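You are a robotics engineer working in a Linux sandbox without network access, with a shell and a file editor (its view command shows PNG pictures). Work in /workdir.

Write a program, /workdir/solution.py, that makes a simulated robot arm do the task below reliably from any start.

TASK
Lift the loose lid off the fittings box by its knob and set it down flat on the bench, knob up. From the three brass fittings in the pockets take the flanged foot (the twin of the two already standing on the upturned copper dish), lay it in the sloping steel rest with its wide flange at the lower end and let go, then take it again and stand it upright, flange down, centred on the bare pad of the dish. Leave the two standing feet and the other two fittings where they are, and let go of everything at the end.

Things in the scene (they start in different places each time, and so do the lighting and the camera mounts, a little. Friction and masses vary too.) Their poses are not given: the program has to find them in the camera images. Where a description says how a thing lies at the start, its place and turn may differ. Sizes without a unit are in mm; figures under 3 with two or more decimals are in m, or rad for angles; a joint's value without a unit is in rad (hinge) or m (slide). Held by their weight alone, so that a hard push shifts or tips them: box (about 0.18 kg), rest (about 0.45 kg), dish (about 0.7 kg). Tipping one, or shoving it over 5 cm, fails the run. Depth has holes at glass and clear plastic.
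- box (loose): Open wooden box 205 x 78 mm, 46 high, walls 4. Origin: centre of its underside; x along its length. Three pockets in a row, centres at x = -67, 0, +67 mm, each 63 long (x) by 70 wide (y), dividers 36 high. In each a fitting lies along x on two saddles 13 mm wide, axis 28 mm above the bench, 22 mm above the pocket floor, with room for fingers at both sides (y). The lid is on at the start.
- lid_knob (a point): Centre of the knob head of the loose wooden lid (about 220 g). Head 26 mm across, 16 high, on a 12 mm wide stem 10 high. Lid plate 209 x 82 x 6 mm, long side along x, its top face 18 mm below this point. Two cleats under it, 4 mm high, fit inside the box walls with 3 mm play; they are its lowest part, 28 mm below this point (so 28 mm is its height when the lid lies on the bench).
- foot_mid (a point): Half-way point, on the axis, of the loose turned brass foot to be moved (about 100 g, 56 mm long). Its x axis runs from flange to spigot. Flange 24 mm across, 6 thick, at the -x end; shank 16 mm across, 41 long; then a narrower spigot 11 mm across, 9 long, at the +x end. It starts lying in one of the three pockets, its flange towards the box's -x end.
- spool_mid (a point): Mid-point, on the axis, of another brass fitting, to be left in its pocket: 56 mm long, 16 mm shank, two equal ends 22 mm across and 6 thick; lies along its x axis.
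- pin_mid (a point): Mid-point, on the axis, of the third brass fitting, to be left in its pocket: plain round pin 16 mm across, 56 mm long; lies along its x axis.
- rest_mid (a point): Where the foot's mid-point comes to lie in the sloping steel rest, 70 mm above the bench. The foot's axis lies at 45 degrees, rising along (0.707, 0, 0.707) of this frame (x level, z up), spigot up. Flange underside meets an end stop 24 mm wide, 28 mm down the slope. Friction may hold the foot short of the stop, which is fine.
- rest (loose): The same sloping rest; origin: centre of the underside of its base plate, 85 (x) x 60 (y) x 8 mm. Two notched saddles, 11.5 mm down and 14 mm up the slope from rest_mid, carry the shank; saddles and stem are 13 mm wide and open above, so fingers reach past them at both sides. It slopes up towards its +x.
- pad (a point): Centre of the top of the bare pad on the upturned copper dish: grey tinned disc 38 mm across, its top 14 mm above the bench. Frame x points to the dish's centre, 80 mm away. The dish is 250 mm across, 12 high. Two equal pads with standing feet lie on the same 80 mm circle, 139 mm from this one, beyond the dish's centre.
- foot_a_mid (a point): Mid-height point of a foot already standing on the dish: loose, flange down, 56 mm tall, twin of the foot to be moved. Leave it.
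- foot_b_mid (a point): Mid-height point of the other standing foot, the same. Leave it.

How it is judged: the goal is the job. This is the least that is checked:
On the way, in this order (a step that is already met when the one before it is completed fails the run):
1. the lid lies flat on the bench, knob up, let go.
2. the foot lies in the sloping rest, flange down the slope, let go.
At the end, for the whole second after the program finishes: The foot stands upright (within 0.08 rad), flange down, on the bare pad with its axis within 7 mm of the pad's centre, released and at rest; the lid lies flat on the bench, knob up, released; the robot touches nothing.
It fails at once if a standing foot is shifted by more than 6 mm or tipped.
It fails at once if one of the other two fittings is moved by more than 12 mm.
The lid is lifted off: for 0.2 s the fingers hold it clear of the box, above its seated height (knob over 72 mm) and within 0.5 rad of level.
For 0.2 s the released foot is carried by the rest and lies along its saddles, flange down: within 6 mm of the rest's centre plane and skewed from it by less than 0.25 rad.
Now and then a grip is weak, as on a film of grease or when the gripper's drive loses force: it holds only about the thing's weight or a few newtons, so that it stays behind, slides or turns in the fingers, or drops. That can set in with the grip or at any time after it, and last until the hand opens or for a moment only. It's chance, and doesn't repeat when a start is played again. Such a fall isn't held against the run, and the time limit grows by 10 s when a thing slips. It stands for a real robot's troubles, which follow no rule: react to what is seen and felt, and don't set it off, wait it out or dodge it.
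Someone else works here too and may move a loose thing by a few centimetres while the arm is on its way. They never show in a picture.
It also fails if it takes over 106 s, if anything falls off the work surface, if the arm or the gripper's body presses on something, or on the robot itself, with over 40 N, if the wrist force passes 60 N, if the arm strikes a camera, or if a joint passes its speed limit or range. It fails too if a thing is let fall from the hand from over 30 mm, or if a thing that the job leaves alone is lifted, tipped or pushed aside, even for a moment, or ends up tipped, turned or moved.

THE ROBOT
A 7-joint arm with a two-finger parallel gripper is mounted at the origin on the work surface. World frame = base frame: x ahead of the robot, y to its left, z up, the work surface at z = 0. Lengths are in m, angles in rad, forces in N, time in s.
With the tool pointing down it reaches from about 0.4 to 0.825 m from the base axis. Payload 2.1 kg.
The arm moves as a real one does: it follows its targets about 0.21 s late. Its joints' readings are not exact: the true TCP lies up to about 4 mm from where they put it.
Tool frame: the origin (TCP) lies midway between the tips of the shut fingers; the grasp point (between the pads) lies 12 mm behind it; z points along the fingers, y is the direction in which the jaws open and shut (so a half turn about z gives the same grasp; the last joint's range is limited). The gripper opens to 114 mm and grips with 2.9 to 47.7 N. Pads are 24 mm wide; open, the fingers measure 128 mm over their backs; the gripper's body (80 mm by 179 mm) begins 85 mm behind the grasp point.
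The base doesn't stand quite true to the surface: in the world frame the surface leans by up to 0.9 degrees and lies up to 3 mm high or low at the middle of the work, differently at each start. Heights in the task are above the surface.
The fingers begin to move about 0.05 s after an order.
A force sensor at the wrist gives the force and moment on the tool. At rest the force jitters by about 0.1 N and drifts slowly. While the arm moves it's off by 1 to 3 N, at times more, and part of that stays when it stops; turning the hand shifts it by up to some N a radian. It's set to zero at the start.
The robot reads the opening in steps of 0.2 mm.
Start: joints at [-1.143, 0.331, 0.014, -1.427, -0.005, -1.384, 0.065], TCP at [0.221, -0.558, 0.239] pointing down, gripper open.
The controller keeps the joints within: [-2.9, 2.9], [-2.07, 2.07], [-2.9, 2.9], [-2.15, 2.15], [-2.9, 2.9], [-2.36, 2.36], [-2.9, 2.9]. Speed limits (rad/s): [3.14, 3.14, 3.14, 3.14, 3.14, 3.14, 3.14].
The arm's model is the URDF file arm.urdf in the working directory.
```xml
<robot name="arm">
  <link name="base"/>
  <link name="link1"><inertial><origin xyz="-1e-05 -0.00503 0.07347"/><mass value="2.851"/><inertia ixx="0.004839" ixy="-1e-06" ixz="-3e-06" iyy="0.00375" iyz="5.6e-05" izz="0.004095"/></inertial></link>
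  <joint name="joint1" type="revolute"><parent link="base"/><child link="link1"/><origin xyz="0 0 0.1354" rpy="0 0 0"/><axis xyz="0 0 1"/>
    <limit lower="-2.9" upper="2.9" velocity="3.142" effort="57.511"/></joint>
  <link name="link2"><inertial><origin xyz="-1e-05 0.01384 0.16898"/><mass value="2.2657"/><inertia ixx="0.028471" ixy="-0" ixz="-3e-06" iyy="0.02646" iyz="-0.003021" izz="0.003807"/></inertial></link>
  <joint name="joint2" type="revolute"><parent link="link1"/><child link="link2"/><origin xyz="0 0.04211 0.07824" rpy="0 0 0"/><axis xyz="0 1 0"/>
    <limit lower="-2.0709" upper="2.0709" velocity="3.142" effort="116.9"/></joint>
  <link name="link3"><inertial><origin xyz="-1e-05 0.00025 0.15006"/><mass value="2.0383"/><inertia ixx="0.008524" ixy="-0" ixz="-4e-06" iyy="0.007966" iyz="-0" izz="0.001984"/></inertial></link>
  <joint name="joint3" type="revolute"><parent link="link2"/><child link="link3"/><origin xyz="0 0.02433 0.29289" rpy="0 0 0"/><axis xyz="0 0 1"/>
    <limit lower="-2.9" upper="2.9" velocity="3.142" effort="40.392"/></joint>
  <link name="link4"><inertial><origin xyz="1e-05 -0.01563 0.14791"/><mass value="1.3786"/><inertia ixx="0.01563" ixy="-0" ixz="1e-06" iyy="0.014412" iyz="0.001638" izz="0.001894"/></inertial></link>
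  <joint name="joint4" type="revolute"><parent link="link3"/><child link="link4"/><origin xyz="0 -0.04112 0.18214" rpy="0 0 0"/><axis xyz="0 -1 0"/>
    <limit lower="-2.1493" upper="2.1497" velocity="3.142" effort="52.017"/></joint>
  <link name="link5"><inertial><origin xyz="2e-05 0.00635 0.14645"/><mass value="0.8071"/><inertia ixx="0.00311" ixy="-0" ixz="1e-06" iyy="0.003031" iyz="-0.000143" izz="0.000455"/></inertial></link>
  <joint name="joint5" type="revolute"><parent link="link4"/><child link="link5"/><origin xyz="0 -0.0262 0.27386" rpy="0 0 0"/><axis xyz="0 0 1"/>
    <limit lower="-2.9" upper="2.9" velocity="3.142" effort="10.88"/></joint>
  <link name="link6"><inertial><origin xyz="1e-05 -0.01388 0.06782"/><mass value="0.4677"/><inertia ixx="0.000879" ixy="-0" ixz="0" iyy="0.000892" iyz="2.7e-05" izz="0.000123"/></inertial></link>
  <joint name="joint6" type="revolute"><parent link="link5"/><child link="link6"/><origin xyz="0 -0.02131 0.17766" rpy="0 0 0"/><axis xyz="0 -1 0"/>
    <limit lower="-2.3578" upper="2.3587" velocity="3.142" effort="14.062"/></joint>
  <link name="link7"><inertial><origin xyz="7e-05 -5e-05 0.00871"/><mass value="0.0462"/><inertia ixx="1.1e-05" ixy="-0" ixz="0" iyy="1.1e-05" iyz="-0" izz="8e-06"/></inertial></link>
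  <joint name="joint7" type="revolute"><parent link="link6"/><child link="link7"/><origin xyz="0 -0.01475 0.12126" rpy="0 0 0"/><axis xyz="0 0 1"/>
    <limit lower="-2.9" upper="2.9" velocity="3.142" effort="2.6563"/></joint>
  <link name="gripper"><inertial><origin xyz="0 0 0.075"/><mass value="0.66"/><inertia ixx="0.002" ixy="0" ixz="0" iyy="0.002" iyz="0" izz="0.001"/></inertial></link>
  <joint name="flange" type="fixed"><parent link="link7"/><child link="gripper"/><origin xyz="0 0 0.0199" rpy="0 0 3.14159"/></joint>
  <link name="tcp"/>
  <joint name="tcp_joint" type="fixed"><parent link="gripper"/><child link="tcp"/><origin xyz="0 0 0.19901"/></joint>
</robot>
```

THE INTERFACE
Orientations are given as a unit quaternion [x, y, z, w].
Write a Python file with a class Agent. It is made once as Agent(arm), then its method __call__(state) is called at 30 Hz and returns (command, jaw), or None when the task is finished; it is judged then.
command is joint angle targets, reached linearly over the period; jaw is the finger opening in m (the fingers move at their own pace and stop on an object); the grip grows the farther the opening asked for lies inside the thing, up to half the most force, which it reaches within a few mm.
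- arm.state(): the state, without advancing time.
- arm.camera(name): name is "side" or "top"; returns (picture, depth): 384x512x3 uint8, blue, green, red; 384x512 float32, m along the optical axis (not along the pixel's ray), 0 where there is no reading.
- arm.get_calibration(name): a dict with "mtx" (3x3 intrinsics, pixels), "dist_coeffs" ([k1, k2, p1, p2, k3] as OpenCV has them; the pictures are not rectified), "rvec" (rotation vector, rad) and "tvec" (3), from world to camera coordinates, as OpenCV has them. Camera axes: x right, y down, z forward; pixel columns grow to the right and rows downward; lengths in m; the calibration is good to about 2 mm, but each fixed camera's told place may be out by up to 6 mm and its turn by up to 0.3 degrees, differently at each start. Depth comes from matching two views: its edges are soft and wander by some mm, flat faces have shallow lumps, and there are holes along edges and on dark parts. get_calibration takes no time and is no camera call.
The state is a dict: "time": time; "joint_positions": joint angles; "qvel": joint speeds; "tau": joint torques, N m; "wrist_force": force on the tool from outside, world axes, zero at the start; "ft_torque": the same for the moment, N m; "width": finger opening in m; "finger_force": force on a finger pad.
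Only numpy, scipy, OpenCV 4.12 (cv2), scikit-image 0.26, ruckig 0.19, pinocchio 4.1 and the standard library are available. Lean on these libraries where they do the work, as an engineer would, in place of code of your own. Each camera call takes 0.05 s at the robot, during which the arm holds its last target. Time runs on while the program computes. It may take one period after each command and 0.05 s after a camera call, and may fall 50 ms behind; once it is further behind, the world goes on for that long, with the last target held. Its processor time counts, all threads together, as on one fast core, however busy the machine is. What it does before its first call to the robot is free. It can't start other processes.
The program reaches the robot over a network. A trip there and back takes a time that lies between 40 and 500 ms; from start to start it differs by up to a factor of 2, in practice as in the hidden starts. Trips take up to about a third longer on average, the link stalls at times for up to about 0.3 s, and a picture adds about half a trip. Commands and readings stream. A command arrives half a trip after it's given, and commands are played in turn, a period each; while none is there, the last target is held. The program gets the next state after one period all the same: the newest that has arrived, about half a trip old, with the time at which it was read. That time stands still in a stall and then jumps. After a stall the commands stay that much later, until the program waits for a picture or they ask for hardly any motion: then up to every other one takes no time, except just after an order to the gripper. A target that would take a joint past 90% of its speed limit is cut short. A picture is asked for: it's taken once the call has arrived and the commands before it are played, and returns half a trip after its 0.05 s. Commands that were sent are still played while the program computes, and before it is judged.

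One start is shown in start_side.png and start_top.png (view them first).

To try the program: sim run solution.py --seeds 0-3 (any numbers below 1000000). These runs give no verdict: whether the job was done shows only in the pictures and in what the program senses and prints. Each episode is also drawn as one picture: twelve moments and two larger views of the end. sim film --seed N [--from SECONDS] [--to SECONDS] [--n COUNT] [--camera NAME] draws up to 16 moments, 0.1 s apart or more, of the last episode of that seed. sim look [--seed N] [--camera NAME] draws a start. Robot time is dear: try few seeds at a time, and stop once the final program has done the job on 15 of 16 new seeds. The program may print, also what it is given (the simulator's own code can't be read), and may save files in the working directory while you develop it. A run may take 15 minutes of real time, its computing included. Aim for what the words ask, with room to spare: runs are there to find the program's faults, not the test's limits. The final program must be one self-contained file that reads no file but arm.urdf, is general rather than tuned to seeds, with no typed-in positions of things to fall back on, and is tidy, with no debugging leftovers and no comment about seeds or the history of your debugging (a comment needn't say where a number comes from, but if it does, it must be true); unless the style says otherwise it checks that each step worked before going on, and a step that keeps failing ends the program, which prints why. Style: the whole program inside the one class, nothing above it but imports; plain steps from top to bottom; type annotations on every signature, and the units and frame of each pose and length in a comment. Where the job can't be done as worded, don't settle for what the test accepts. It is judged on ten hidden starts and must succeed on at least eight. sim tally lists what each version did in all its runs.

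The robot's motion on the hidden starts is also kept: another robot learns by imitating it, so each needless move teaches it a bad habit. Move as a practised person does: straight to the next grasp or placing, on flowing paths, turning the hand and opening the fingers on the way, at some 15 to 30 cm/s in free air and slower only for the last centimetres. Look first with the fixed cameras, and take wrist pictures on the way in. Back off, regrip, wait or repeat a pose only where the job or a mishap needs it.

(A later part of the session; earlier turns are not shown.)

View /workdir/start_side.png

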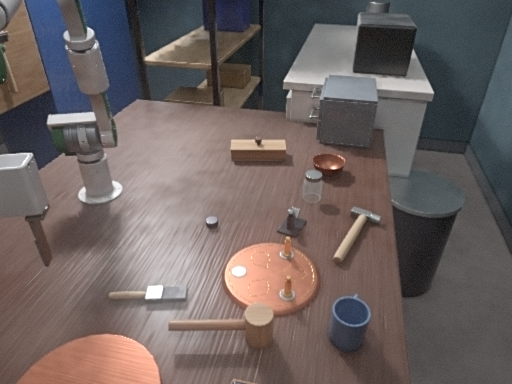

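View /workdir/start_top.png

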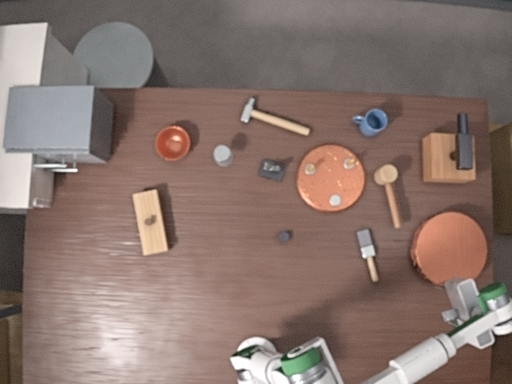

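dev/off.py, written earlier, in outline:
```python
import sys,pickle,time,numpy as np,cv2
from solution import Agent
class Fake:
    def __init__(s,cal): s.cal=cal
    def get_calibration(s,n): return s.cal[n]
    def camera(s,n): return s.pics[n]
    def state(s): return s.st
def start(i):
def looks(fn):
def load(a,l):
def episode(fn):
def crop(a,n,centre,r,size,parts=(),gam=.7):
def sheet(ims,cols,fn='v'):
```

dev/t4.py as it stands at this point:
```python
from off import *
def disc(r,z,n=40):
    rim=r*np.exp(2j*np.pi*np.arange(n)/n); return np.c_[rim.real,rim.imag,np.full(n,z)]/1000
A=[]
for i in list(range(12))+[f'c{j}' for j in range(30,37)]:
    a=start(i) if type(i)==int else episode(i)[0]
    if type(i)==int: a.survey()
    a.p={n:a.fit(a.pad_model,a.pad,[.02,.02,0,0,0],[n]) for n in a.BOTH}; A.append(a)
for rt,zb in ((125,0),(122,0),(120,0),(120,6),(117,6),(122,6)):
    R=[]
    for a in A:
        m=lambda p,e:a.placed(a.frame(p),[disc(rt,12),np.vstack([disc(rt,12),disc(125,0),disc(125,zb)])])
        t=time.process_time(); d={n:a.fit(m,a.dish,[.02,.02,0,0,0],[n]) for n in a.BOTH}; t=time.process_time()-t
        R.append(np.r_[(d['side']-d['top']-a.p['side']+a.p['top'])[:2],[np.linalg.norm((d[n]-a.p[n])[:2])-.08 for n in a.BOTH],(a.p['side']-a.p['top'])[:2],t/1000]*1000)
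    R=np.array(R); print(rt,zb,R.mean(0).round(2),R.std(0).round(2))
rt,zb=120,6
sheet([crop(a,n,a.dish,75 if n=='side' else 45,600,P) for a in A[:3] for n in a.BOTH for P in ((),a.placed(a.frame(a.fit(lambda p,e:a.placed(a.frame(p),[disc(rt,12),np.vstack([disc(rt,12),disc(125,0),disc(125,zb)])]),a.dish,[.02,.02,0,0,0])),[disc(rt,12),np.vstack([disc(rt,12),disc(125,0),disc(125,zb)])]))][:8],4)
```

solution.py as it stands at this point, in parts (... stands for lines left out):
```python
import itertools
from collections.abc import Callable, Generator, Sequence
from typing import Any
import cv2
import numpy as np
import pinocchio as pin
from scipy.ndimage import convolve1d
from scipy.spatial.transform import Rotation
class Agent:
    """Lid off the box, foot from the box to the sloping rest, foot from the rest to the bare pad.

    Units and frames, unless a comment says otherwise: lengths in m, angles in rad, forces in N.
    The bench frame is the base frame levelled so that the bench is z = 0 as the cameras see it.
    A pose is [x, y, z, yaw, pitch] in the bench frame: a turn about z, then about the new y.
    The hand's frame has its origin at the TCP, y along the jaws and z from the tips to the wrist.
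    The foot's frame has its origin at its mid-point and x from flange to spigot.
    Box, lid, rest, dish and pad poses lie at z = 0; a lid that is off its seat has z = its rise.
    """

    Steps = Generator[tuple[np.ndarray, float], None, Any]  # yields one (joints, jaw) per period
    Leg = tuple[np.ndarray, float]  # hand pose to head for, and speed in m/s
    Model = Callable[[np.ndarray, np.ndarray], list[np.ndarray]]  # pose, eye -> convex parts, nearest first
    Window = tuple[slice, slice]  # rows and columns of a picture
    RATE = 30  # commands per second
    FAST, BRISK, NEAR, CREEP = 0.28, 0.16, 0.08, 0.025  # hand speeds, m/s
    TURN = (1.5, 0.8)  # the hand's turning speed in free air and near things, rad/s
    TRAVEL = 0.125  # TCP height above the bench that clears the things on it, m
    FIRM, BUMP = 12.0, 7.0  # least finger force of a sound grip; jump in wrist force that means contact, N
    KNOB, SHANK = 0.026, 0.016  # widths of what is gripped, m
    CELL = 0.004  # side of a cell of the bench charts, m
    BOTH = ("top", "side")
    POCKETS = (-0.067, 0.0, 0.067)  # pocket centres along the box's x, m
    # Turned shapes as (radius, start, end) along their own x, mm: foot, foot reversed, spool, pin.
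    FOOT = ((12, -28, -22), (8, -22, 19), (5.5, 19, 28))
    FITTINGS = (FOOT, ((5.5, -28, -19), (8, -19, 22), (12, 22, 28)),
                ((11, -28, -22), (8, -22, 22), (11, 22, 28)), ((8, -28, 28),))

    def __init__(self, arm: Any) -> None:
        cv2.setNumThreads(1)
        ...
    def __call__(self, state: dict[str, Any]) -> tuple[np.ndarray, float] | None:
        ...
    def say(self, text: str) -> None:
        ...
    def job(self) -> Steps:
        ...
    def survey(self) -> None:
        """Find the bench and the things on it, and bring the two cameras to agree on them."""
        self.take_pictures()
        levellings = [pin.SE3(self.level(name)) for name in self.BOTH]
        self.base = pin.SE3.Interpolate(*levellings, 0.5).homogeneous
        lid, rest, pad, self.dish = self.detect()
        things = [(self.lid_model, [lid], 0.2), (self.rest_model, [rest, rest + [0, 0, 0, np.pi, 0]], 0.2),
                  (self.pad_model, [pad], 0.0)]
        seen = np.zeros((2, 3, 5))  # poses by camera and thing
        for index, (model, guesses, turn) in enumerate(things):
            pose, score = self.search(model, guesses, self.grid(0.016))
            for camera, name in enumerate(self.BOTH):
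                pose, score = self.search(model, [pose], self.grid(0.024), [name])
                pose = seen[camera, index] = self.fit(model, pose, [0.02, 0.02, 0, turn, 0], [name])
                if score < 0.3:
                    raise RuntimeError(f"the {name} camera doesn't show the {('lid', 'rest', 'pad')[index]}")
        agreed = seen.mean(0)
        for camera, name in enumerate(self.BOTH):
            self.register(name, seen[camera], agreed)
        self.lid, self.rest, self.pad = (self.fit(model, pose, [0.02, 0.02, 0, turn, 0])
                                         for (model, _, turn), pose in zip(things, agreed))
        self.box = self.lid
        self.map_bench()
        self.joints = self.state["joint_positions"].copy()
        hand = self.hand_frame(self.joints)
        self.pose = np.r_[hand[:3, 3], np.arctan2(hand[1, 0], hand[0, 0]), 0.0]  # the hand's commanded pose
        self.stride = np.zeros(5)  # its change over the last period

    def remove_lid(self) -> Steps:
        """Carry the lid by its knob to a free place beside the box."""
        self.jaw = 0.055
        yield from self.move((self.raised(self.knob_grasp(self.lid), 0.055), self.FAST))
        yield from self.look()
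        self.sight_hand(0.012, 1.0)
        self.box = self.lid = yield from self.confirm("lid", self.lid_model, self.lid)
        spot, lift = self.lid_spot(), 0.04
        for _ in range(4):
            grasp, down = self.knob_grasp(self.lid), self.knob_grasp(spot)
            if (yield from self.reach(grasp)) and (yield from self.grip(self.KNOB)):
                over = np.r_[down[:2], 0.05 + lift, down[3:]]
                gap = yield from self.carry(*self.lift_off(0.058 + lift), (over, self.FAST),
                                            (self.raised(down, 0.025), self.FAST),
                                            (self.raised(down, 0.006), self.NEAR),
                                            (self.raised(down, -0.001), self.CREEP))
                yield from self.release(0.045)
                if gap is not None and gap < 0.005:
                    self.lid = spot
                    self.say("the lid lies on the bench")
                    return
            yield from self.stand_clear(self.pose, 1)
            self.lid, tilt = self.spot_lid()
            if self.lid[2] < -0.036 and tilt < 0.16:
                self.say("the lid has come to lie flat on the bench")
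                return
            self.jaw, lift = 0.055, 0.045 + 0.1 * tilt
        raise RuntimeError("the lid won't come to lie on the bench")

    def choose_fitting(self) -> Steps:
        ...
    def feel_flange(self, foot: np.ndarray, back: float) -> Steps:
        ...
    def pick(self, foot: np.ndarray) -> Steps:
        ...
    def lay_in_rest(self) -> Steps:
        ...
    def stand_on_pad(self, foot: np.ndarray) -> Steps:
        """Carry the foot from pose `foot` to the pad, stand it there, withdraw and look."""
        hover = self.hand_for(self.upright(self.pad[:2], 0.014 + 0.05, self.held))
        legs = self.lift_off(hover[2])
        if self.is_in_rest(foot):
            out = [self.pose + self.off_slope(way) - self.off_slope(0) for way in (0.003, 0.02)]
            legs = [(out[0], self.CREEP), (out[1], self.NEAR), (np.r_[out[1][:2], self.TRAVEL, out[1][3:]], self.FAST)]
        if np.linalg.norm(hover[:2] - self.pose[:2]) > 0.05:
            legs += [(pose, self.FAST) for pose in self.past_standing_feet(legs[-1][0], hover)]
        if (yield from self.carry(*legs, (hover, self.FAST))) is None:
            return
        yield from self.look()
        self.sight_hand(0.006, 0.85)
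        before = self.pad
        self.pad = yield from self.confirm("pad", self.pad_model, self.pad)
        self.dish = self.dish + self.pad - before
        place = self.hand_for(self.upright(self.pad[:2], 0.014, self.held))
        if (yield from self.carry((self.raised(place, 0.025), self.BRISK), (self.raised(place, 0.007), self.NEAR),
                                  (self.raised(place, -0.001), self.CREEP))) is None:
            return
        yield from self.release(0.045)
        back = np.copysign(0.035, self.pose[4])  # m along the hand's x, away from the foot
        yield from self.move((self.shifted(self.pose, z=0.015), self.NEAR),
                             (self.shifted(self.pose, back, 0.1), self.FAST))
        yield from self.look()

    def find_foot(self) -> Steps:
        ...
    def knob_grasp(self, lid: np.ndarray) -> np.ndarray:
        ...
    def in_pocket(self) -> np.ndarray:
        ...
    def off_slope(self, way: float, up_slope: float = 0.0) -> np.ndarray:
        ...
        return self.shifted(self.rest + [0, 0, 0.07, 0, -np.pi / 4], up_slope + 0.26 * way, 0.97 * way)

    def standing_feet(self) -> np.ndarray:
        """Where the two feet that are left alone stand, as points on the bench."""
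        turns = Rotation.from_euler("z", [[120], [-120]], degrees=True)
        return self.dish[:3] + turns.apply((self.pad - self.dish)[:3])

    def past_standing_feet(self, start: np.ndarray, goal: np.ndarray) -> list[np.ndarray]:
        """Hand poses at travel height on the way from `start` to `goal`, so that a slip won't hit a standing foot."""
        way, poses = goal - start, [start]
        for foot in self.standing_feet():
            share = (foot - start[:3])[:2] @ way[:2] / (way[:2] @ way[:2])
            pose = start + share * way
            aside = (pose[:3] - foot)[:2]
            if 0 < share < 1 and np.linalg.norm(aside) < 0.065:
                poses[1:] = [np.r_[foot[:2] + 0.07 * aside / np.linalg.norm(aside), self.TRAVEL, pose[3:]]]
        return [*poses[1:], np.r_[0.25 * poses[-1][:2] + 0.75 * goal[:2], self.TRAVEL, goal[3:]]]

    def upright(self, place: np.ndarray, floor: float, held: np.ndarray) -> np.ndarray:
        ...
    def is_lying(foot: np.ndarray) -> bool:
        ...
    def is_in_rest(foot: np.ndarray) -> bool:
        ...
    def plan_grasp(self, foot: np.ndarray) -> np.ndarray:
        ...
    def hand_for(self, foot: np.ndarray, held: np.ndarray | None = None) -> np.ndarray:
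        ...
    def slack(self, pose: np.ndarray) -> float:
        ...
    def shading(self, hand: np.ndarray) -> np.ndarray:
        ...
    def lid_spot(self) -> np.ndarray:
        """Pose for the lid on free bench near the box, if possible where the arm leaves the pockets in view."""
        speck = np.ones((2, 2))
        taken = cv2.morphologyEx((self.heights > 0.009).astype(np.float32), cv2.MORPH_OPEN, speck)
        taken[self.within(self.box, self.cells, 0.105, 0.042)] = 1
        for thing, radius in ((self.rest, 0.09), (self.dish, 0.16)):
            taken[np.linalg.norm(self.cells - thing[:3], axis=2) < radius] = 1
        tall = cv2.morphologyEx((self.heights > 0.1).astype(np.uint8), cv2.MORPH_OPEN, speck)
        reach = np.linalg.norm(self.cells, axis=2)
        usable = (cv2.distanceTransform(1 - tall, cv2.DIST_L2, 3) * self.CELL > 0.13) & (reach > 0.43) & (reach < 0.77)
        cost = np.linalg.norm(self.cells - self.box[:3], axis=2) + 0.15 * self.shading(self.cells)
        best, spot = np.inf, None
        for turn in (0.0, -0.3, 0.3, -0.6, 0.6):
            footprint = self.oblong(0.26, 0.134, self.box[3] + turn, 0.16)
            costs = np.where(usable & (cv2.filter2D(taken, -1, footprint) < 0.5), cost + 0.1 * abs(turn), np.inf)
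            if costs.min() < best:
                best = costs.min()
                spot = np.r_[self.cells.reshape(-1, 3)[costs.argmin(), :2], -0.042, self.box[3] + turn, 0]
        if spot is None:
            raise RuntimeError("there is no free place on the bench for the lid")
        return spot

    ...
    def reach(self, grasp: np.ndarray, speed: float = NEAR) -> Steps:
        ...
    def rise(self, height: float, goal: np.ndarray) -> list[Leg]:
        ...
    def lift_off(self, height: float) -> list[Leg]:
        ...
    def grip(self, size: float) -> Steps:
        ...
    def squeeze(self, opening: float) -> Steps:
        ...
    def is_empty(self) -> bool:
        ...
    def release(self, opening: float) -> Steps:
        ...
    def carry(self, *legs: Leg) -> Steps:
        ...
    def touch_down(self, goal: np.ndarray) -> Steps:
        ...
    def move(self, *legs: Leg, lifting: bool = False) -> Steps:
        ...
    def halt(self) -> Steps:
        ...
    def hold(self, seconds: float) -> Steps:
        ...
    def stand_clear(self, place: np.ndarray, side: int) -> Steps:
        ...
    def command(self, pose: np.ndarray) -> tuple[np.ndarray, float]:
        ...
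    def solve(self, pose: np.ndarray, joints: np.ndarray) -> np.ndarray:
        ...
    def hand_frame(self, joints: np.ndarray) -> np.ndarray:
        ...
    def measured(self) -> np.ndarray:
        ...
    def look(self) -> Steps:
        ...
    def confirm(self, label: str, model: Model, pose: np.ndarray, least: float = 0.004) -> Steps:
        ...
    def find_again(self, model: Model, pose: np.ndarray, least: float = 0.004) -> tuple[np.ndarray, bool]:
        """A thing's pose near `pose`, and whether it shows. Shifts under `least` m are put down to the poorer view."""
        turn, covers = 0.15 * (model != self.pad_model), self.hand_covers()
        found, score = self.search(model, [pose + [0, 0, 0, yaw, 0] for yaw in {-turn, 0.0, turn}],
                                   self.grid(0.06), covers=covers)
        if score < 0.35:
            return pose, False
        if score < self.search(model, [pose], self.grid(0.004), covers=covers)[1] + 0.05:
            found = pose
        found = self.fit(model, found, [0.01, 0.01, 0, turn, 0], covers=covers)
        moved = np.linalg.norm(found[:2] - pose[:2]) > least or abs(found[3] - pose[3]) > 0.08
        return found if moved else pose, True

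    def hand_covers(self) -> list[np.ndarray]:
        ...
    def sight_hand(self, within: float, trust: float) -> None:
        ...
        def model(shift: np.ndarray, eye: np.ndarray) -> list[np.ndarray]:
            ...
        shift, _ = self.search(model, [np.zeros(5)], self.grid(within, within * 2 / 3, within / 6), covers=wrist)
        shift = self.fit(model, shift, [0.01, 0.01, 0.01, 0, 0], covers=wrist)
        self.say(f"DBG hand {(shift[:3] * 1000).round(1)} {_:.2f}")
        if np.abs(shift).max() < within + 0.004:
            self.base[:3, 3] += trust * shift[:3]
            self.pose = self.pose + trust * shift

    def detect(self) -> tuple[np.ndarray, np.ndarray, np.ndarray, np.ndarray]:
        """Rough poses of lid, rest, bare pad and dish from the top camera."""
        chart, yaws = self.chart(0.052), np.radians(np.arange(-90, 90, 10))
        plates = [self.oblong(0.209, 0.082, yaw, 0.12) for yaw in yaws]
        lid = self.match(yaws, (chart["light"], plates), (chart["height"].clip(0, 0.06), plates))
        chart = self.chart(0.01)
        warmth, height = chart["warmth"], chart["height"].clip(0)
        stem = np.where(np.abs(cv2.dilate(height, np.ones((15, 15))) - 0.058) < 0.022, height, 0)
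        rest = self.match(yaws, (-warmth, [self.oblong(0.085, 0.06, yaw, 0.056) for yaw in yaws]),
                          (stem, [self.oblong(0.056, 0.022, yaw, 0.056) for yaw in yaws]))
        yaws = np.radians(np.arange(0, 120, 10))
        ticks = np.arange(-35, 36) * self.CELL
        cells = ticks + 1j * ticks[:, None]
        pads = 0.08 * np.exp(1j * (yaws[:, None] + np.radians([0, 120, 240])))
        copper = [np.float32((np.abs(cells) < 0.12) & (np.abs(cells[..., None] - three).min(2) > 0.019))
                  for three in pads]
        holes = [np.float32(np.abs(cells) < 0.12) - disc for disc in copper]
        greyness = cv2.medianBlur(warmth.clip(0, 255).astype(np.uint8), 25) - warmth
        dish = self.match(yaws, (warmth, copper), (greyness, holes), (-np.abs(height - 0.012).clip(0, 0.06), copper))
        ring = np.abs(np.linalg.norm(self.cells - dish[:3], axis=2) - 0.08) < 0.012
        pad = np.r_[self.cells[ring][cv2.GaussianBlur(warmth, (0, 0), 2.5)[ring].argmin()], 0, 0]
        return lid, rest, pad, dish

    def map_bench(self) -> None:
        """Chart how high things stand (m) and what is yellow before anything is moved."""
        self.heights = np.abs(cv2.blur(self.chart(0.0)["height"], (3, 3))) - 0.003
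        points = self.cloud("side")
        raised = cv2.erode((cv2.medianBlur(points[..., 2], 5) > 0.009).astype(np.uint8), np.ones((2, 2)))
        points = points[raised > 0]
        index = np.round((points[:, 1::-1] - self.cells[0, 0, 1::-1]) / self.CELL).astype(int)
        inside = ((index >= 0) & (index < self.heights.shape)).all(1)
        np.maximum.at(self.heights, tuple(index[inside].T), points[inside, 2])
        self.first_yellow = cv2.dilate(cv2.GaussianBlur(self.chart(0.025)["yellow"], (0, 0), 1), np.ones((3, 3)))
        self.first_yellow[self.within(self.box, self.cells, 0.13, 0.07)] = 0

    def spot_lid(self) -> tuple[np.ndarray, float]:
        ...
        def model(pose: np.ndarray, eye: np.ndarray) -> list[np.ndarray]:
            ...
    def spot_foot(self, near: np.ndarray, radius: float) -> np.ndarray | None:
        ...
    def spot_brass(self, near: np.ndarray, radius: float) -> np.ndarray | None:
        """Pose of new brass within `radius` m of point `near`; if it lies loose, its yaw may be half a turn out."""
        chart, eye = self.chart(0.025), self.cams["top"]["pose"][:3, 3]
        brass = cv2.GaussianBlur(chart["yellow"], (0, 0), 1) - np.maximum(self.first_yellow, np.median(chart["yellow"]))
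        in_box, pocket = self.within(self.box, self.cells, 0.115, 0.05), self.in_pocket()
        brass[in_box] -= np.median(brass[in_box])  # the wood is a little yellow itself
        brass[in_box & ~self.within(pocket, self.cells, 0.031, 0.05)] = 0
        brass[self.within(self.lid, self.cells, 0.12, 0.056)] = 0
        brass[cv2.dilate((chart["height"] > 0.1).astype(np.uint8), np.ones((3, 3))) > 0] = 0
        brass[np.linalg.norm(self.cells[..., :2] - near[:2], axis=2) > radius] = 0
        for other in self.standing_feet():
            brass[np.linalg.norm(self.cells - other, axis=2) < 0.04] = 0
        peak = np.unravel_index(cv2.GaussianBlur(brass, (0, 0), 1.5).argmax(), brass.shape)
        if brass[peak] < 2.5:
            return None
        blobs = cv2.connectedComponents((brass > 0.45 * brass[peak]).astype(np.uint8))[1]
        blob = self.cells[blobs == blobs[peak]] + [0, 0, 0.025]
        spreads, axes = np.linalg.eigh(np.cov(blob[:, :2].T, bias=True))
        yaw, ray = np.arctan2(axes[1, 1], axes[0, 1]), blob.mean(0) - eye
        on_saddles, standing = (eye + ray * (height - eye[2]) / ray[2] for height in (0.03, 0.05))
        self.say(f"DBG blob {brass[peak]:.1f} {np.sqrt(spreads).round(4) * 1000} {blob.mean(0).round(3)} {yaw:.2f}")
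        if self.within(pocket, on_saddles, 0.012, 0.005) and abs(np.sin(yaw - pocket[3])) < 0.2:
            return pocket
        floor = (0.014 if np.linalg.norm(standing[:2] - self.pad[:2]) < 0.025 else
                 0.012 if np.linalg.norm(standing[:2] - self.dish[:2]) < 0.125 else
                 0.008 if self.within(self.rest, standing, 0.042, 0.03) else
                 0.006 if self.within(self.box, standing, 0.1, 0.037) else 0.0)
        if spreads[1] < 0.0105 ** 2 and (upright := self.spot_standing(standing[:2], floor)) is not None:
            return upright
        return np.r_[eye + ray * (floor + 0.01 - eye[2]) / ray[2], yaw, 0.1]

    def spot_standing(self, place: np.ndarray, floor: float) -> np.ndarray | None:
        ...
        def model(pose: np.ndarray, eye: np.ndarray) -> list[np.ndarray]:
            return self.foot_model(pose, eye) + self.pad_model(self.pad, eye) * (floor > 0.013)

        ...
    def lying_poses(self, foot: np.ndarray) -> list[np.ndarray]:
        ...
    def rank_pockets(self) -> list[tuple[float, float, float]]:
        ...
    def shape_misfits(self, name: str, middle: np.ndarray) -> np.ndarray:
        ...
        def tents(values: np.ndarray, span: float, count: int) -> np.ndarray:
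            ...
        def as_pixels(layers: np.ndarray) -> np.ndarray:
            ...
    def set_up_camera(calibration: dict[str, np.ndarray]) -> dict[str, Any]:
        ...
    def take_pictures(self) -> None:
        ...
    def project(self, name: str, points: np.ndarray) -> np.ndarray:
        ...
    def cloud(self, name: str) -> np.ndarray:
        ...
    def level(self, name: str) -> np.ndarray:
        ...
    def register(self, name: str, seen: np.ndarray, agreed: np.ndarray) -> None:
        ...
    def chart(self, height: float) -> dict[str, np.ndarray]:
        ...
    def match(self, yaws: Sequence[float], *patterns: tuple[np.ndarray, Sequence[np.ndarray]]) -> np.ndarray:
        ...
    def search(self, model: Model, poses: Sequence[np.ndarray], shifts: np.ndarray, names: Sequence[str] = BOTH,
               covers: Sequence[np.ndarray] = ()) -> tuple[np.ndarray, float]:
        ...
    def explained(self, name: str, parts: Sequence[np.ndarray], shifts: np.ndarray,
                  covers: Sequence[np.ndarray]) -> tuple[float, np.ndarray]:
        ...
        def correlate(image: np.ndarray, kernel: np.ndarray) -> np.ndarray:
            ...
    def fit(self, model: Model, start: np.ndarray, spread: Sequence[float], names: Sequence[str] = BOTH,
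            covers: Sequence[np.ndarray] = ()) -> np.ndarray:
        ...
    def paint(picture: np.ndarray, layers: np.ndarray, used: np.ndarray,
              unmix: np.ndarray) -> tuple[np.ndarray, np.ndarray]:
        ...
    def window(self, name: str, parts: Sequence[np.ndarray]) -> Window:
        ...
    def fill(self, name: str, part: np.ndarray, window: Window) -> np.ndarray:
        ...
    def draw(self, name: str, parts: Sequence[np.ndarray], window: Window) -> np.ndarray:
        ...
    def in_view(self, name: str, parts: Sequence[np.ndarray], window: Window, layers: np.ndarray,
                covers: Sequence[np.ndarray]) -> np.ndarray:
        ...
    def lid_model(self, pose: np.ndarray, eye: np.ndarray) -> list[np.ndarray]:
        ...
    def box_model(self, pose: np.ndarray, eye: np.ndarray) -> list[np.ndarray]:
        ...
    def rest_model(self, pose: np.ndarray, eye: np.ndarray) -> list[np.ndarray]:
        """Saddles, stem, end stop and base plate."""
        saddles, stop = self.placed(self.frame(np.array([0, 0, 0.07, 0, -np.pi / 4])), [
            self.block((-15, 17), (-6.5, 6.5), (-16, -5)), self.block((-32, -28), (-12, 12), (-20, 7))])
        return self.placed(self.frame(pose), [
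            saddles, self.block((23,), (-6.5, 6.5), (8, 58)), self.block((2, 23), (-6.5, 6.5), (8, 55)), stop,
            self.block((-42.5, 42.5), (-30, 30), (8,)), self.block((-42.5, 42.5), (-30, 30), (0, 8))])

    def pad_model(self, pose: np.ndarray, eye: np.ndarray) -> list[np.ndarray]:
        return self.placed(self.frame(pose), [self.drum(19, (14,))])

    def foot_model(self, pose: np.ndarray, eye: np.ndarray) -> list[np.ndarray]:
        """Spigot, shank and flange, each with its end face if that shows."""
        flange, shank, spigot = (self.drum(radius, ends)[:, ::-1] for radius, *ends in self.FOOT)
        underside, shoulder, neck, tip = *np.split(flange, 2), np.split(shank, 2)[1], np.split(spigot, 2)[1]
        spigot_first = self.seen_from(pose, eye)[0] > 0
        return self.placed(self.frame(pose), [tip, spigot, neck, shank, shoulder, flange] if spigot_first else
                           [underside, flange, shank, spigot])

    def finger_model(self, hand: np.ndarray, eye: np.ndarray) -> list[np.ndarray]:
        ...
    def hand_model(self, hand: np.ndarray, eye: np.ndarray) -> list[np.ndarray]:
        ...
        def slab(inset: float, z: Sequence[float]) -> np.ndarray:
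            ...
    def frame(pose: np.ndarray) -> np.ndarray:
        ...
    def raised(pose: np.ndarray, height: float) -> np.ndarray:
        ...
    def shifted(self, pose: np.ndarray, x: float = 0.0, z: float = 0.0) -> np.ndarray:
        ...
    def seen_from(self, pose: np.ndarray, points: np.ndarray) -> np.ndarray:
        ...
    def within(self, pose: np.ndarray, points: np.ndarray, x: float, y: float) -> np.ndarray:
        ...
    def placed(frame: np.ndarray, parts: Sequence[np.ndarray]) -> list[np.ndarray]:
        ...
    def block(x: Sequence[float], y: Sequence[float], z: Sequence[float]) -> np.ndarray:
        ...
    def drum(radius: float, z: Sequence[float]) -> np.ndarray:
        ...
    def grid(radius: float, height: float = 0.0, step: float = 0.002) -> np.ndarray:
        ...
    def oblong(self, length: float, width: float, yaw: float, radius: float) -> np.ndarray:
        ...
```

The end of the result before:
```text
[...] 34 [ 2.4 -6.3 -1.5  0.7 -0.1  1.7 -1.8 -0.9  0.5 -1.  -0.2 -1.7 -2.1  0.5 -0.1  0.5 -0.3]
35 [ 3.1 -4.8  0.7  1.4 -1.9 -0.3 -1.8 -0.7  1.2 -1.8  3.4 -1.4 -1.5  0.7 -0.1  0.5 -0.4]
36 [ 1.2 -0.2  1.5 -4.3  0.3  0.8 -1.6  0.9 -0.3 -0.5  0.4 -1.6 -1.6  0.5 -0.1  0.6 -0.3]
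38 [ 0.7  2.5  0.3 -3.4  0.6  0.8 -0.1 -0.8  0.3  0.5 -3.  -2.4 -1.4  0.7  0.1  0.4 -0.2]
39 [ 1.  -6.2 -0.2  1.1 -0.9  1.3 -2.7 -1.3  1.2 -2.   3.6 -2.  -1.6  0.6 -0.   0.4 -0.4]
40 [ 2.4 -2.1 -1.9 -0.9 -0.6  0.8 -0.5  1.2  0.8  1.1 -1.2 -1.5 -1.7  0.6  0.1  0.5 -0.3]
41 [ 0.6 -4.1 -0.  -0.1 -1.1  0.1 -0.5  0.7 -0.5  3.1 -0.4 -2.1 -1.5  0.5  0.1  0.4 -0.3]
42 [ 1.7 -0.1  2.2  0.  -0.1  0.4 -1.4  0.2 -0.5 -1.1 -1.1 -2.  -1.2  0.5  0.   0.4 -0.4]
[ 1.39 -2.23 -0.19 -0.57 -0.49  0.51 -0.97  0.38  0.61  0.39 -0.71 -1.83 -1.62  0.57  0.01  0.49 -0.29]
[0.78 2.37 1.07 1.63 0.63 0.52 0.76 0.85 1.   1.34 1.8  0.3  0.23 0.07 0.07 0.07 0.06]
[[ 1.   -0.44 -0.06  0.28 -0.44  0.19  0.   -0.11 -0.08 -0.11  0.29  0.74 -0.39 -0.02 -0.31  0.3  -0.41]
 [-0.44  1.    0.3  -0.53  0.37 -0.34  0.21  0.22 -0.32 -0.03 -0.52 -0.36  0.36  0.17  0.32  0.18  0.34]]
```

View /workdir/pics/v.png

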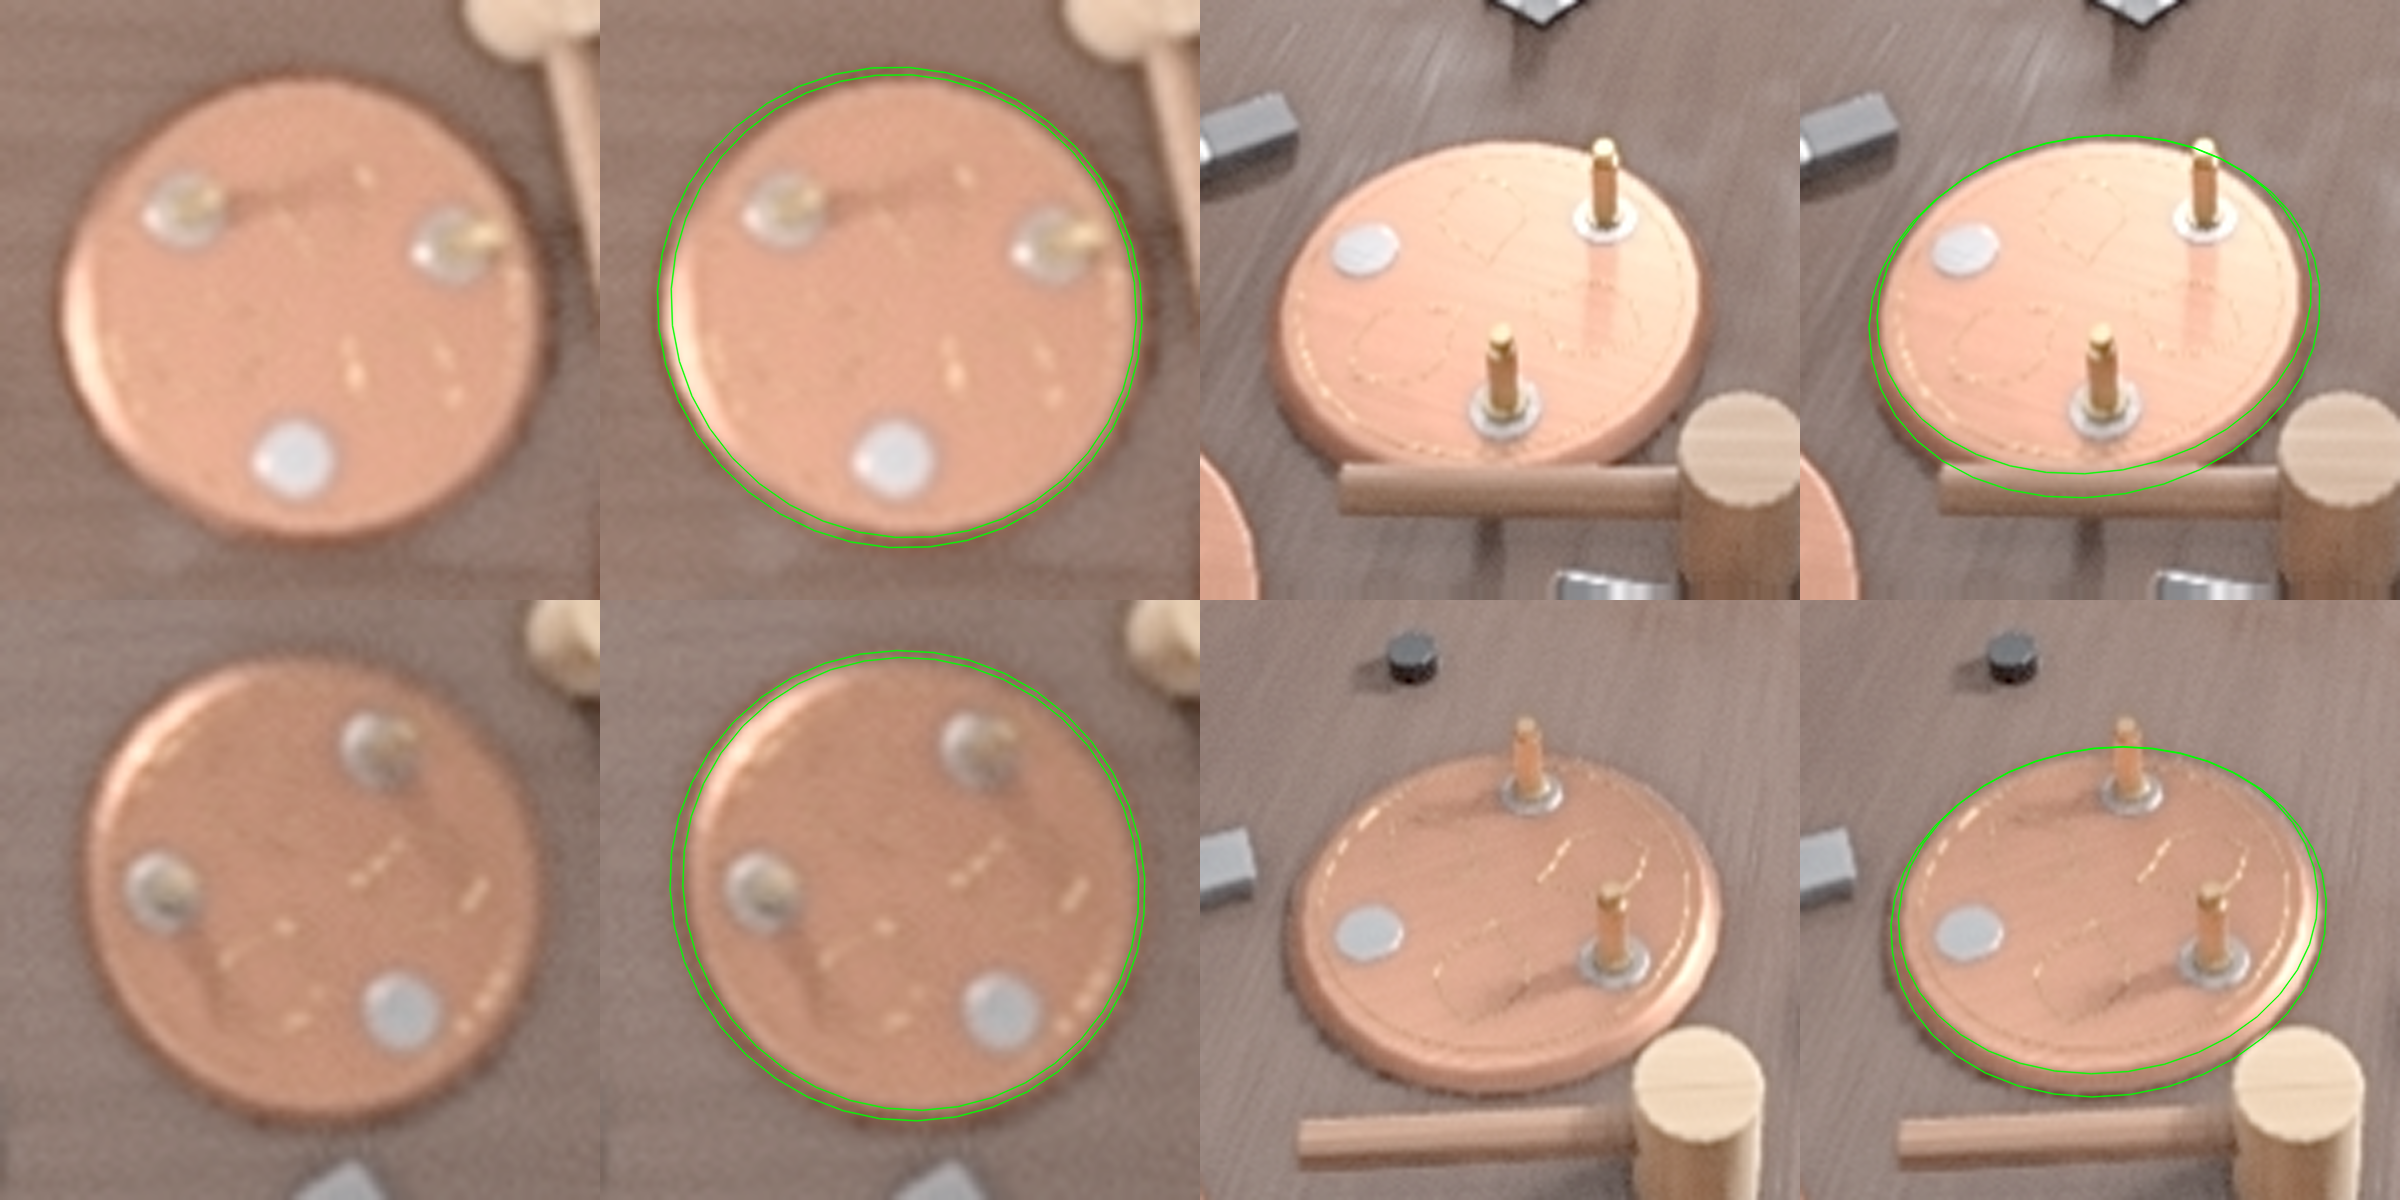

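```bash
cd /workdir && export OMP_NUM_THREADS=1; cp solution.py dev/v2.py; cat > dev/t4.py <<'E'
from off import *
from scipy.spatial.transform import Rotation
def M(a,kind):
    def m(p,e):
        P=[]
        for y in(-.0693,.0693):
            o=np.array([.12,y,0])
            F={0:[a.drum(8,(20,61))],1:[a.drum(5.5,(61,70)),a.drum(8,(20,61)),a.drum(12,(14,20))],2:[a.drum(5.5,(70,)),a.drum(5.5,(61,70)),a.drum(8,(20,61)),a.drum(12,(14,20))]}[kind]
            P+=[x+o for x in F+[a.drum(19,(14,))]]
        return a.placed(a.frame(p),P+[a.drum(19,(14,))])
    return m
A=[]
for i in list(range(12))+[f'c{j}' for j in range(30,37)]:
    a=start(i) if type(i)==int else episode(i)[0]
    if type(i)==int: a.survey()
    a.p={n:a.fit(a.pad_model,a.pad,[.02,.02,0,0,0],[n]) for n in a.BOTH}; A.append(a)
for kind in(0,1,2):
    R=[]
    for a in A:
        m=M(a,kind); v=(a.dish-a.pad); p=np.r_[a.pad[:3],np.arctan2(v[1],v[0]),0]
        t=time.process_time(); S={n:a.search(m,[p+[0,0,0,y,0] for y in(-.06,0,.06)],a.grid(.016),[n]) for n in a.BOTH}; t0=time.process_time()-t
        t=time.process_time(); d={n:a.fit(m,S[n][0],[.02,.02,0,.2,0],[n]) for n in a.BOTH}; t=time.process_time()-t
        R.append(np.r_[(d['top']-a.p['top'])[:2]*1000,(d['side']-a.p['side'])[:2]*1000,S['top'][1],S['side'][1],t0,t])
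    R=np.array(R); print(kind,R.mean(0).round(2),R.std(0).round(2),R.min(0).round(2),R.max(0).round(2),sep='\n')
E
python dev/t4.py
```

```text
0
[-0.2   0.06 -0.94 -1.78  0.73  0.5   0.07  0.05]
[0.26 0.16 3.36 3.29 0.05 0.07 0.   0.01]
[ -0.8   -0.22 -15.02 -15.7    0.6    0.31   0.07   0.03]
[ 0.19  0.45  1.01 -0.1   0.81  0.62  0.07  0.06]
1
[-0.15  0.02 -1.19 -1.01  0.74  0.5   0.1   0.07]
[0.28 0.26 3.17 3.11 0.06 0.07 0.   0.02]
[ -0.82  -0.44 -14.51 -14.14   0.6    0.33   0.09   0.03]
[0.3  0.7  0.28 0.41 0.83 0.66 0.11 0.11]
2
[-0.16  0.01 -1.17 -1.06  0.74  0.51  0.12  0.08]
[0.27 0.21 3.15 3.08 0.06 0.07 0.   0.02]
[ -0.83  -0.4  -14.44 -14.06   0.6    0.34   0.11   0.03]
[0.31 0.39 0.29 0.43 0.83 0.67 0.13 0.11]
```

```bash
cd /workdir && export OMP_NUM_THREADS=1 && python - <<'E'
s=open('solution.py').read()
def R(a,b):
    global s
    assert s.count(a)==1,a
    s=s.replace(a,b)
def between(a,b,new):
    global s
    i=s.index(a); j=s.index(b,i); s=s[:i]+new+s[j:]
between("        lid, rest, pad, self.dish = self.detect()","        self.box = self.lid\n",'''        lid, rest, pad = self.detect()
        things = [(self.lid_model, [lid]), (self.rest_model, [rest, rest + [0, 0, 0, np.pi, 0]]),
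                  (self.dish_model, [pad + [0, 0, 0, yaw, 0] for yaw in (-0.06, 0.0, 0.06)])]
        seen, doubt = np.zeros((2, 3, 5)), [0.02, 0.02, 0, 0.2, 0]  # poses by camera and thing
        for index, (model, guesses) in enumerate(things):
            pose, score = self.search(model, guesses, self.grid(0.016))
            if score < 0.3:
                raise RuntimeError(f"the cameras don't show the {('lid', 'rest', 'dish')[index]}")
            for camera, name in enumerate(self.BOTH):
                pose, _ = self.search(model, [pose], self.grid(0.02), [name])
                pose = seen[camera, index] = self.fit(model, pose, doubt, [name])
        agreed = seen.mean(0)
        for camera, name in enumerate(self.BOTH):
            self.register(name, seen[camera], agreed)
        self.lid, self.rest, self.pad = (self.fit(model, pose, doubt) for (model, _), pose in zip(things, agreed))
''')
between("        before = self.pad\n","        place = self.hand_for(self.upright",'''        self.pad = yield from self.confirm("dish", self.dish_model, self.pad)
''')
between('        turns = Rotation.from_euler',"\n    def past_standing",'''        return self.placed(self.frame(self.pad), [self.OTHER_PADS])[0]
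''')
R('''    # Turned shapes as''','''    OTHER_PADS = np.array([(0.12, -0.0693, 0), (0.12, 0.0693, 0)])  # under the standing feet, m, bare pad's frame
    # Turned shapes as''')
R('''        turn, covers = 0.15 * (model != self.pad_model), self.hand_covers()
        found, score = self.search(model, [pose + [0, 0, 0, yaw, 0] for yaw in {-turn, 0.0, turn}],''','''        covers = self.hand_covers()
        found, score = self.search(model, [pose + [0, 0, 0, yaw, 0] for yaw in (0.0, -0.15, 0.15)],''')
R("[0.01, 0.01, 0, turn, 0], covers=covers)","[0.01, 0.01, 0, 0.15, 0], covers=covers)")
R('''np.ndarray, np.ndarray, np.ndarray, np.ndarray]:
        """Rough poses of lid, rest, bare pad and dish from''','''np.ndarray, np.ndarray, np.ndarray]:
        """Rough poses of lid, rest and bare pad from''')
between("        pad = np.r_[self.cells[ring]","\n    def map_bench",'''        pad = self.cells[ring][cv2.GaussianBlur(warmth, (0, 0), 2.5)[ring].argmin()]
        return lid, rest, np.r_[pad, np.arctan2(dish[1] - pad[1], dish[0] - pad[0]), 0]
''')
R("((self.rest, 0.09), (self.dish, 0.16))","((self.rest, 0.09), (self.shifted(self.pad, 0.08), 0.16))")
R("np.linalg.norm(standing[:2] - self.dish[:2]) < 0.125","np.linalg.norm(standing[:2] - self.shifted(self.pad, 0.08)[:2]) < 0.125")
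R("self.pad_model(self.pad, eye) * (floor > 0.013)","self.dish_model(self.pad, eye)[-1:] * (floor > 0.013)")
between("    def pad_model(","    def foot_model(",'''    def dish_model(self, pose: np.ndarray, eye: np.ndarray) -> list[np.ndarray]:
        """The standing feet on their pads, and last the bare pad, whose pose is given."""
        pad = self.drum(19, (14,))
        foot = [self.drum(radius, (42 + low, 42 + high)) for radius, low, high in self.FOOT[::-1]]
        return self.placed(self.frame(pose), [part + at for at in self.OTHER_PADS for part in foot + [pad]] + [pad])

''')
R("Box, lid, rest, dish and pad poses lie at z = 0;","Box, lid, rest and pad poses lie at z = 0, the pad's x towards the dish's centre;\n   ")
open('solution.py','w').write(s)
E
grep -n "self.dish\b\|pad_model" solution.py; cat > dev/t4.py <<'E'
from off import *
Agent.say=lambda s,t:None
s0=Agent.search
def srch(s,*a,**k):
    r=s0(s,*a,**k); SC.append(round(float(r[1]),2)); return r
Agent.search=srch
r0=Agent.register
def reg(s,n,seen,ag):
    f,sh=np.polyfit(seen[:,:2]@[1,1j],ag[:,:2]@[1,1j],1); RES.append(np.abs(f*(seen[:,:2]@[1,1j])+sh-ag[:,:2]@[1,1j]).max()*1000); r0(s,n,seen,ag)
Agent.register=reg
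for i in list(range(20))+[f'c{j}' for j in range(20,43)]:
    SC=[];RES=[]
    if type(i)==int: a=start(i); t=time.process_time(); a.survey(); t=time.process_time()-t; L=[]
    else: a,L,d=episode(i)
    pm=lambda p,e:a.dish_model(p,e)[-1:]
    o=[((a.fit(pm,a.pad,[.01,.01,0,0,0],[n])-a.pad)[:2]*1000).round(1) for n in a.BOTH]
    if len(L)==8:
        at(a,L,6); t=time.process_time(); f,ok=a.find_again(a.dish_model,a.pad,0); t=time.process_time()-t; o+=[((f-a.pad)[:2]*1000).round(1),ok]
    print(i,SC[::3][:3],SC[8:],round(RES[0],2),*o,round(t,2))
E
python dev/t4.py
```

```text
0 [0.73, 0.74, 0.57] [0.51] 0.1 [0.6 0.2] [0.4 0.2] 0.61
1 [0.76, 0.55, 0.5] [0.63] 0.06 [0.5 0.5] [0.2 0.5] 0.62
2 [0.8, 0.7, 0.61] [0.58] 0.14 [ 0.2 -0. ] [ 0.5 -0.1] 0.58
3 [0.81, 0.67, 0.58] [0.49] 0.34 [-0.   0.1] [1.1 0.6] 0.6
4 [0.77, 0.61, 0.58] [0.46] 0.63 [0.1 0.3] [ 0.9 -0.1] 0.6
5 [0.79, 0.65, 0.55] [0.51] 0.06 [0.1 0. ] [0. 0.] 0.59
6 [0.85, 0.69, 0.6] [0.57] 0.65 [0.  0.4] [-0.1  0.3] 0.58
7 [0.71, 0.58, 0.56] [0.45] 0.28 [0.1 0. ] [-0. -0.] 0.57
8 [0.72, 0.79, 0.68] [0.65] 0.38 [0.2 0.1] [ 0.5 -0. ] 0.59
9 [0.71, 0.47, 0.43] [0.45] 0.28 [-0.  -0.1] [0.2 0.4] 0.55
10 [0.79, 0.64, 0.47] [0.37] 6.26 [-0.7 -0.2] [ -0.8 -15.7] 0.69
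11 [0.77, 0.5, 0.51] [0.47] 0.21 [0.5 0.1] [0.7 0.2] 0.57
12 [0.83, 0.69, 0.59] [0.57] 0.22 [ 0.4 -0.3] [0.6 0. ] 0.56
13 [0.74, 0.48, 0.48] [0.54] 0.46 [0. 0.] [ 0.1 -0.1] 0.55
14 [0.76, 0.6, 0.48] [0.42] 0.15 [-0.1  0. ] [0.9 0.2] 0.58
15 [0.81, 0.64, 0.57] [0.55] 0.26 [-0.1 -0. ] [ 0.9 -0. ] 0.57
16 [0.72, 0.65, 0.54] [0.56] 0.54 [0.1 0. ] [ 0.2 -0.1] 0.61
17 [0.85, 0.78, 0.58] [0.48] 0.33 [-0.3 -0.1] [-0.  -0.1] 0.58
18 [0.78, 0.64, 0.55] [0.49] 0.55 [ 0.1 -0.1] [0.5 0.2] 0.55
19 [0.7, 0.64, 0.54] [0.46] 0.46 [-0.1 -0.4] [0.3 0.4] 0.58
c20 [0.84, 0.73, 0.6] [0.52] 0.27 [ 0.4 -0. ] [0.5 0.1] 0.58
c21 [0.72, 0.5, 0.46] [0.44, 0.48, 0.43] 0.22 [-0.  -0.1] [ 0.9 -0.1] [ 19.7 -44.7] True 0.23
c22 [0.84, 0.71, 0.61] [0.47, 0.5, 0.5] 0.52 [-0.1  0.4] [0.1 0.3] [ 0.1 -0.1] True 0.21
c23 [0.76, 0.67, 0.58] [0.57, 0.57, 0.57] 0.16 [ 0. -0.] [0.2 0.4] [ 0.  -0.1] True 0.13
c24 [0.77, 0.61, 0.46] [0.49, 0.51, 0.51] 0.31 [ 0.  -0.1] [0.5 0.2] [ 0.  -0.1] True 0.22
c25 [0.73, 0.68, 0.52] [0.6, 0.61, 0.61] 0.16 [ 0.1 -0. ] [0.2 0.1] [ 0. -0.] True 0.14
c26 [0.84, 0.58, 0.44] [0.45, 0.48, 0.48] 0.64 [0.3 0.9] [0.5 0. ] [-0.  -0.2] True 0.17
c27 [0.73, 0.6, 0.64] [0.54, 0.56, 0.56] 0.48 [0.7 0.5] [-0.  0.] [-0.1 -0.3] True 0.2
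c28 [0.79, 0.55, 0.62] [0.53, 0.51, 0.51] 0.28 [0.2 0.1] [0.2 0.2] [0. 0.] True 0.18
c29 [0.73, 0.69, 0.62] [0.47] 0.42 [-0.1 -0.6] [0.5 0.4] 0.18
c30 [0.77, 0.68, 0.63] [0.64, 0.65, 0.65] 0.5 [0.3 0.1] [1.6 0.2] [-0.   0.1] True 0.17
c31 [0.74, 0.47, 0.45] [0.44, 0.5, 0.5] 0.13 [ 0.3 -0.1] [ 0.2 -0.2] [-0. -0.] True 0.18
c32 [0.75, 0.57, 0.5] [0.54, 0.53, 0.53] 0.38 [0.6 0.4] [ 0.7 -0.6] [-0.  0.] True 0.21
c33 [0.76, 0.69, 0.56] [0.47, 0.56, 0.53] 0.68 [-0.1  0.4] [-0.2 -0.1] [ 0.1 -0.3] True 0.12
c34 [0.77, 0.49, 0.6] [0.54] 0.5 [-0.1  0.4] [-0.1  0. ] 0.12
c35 [0.83, 0.69, 0.58] [0.54, 0.5, 0.5] 0.33 [ 0.3 -0. ] [1.  0.4] [-0.1  0.1] True 0.21
c36 [0.81, 0.66, 0.61] [0.51, 0.52, 0.52] 0.14 [0. 0.] [0.6 0.1] [0.  0.1] True 0.2
c37 [0.87, 0.79, 0.57] [0.42] 0.82 [0.1 0. ] [-2.   3.9] 0.2
c38 [0.83, 0.66, 0.58] [0.63, 0.63, 0.63] 0.56 [ 0.4 -0.1] [0.5 0.1] [0.  0.1] True 0.18
c39 [0.82, 0.69, 0.57] [0.5, 0.52, 0.52] 0.33 [ 0.3 -0. ] [0.8 0.1] [-0.1 -0.1] True 0.16
c40 [0.81, 0.59, 0.51] [0.52, 0.56, 0.56] 0.04 [-0.   0.1] [0.1 0.4] [ 0.1 -0.1] True 0.22
c41 [0.66, 0.41, 0.46] [0.42, 0.47, 0.47] 1.04 [0.1 0.1] [ 1.5 -0. ] [ 0.2 -0.4] True 0.14
c42 [0.85, 0.72, 0.6] [0.6, 0.61, 0.61] 0.36 [-0.   0.1] [0.9 0.8] [0.1 0. ] True 0.17
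```

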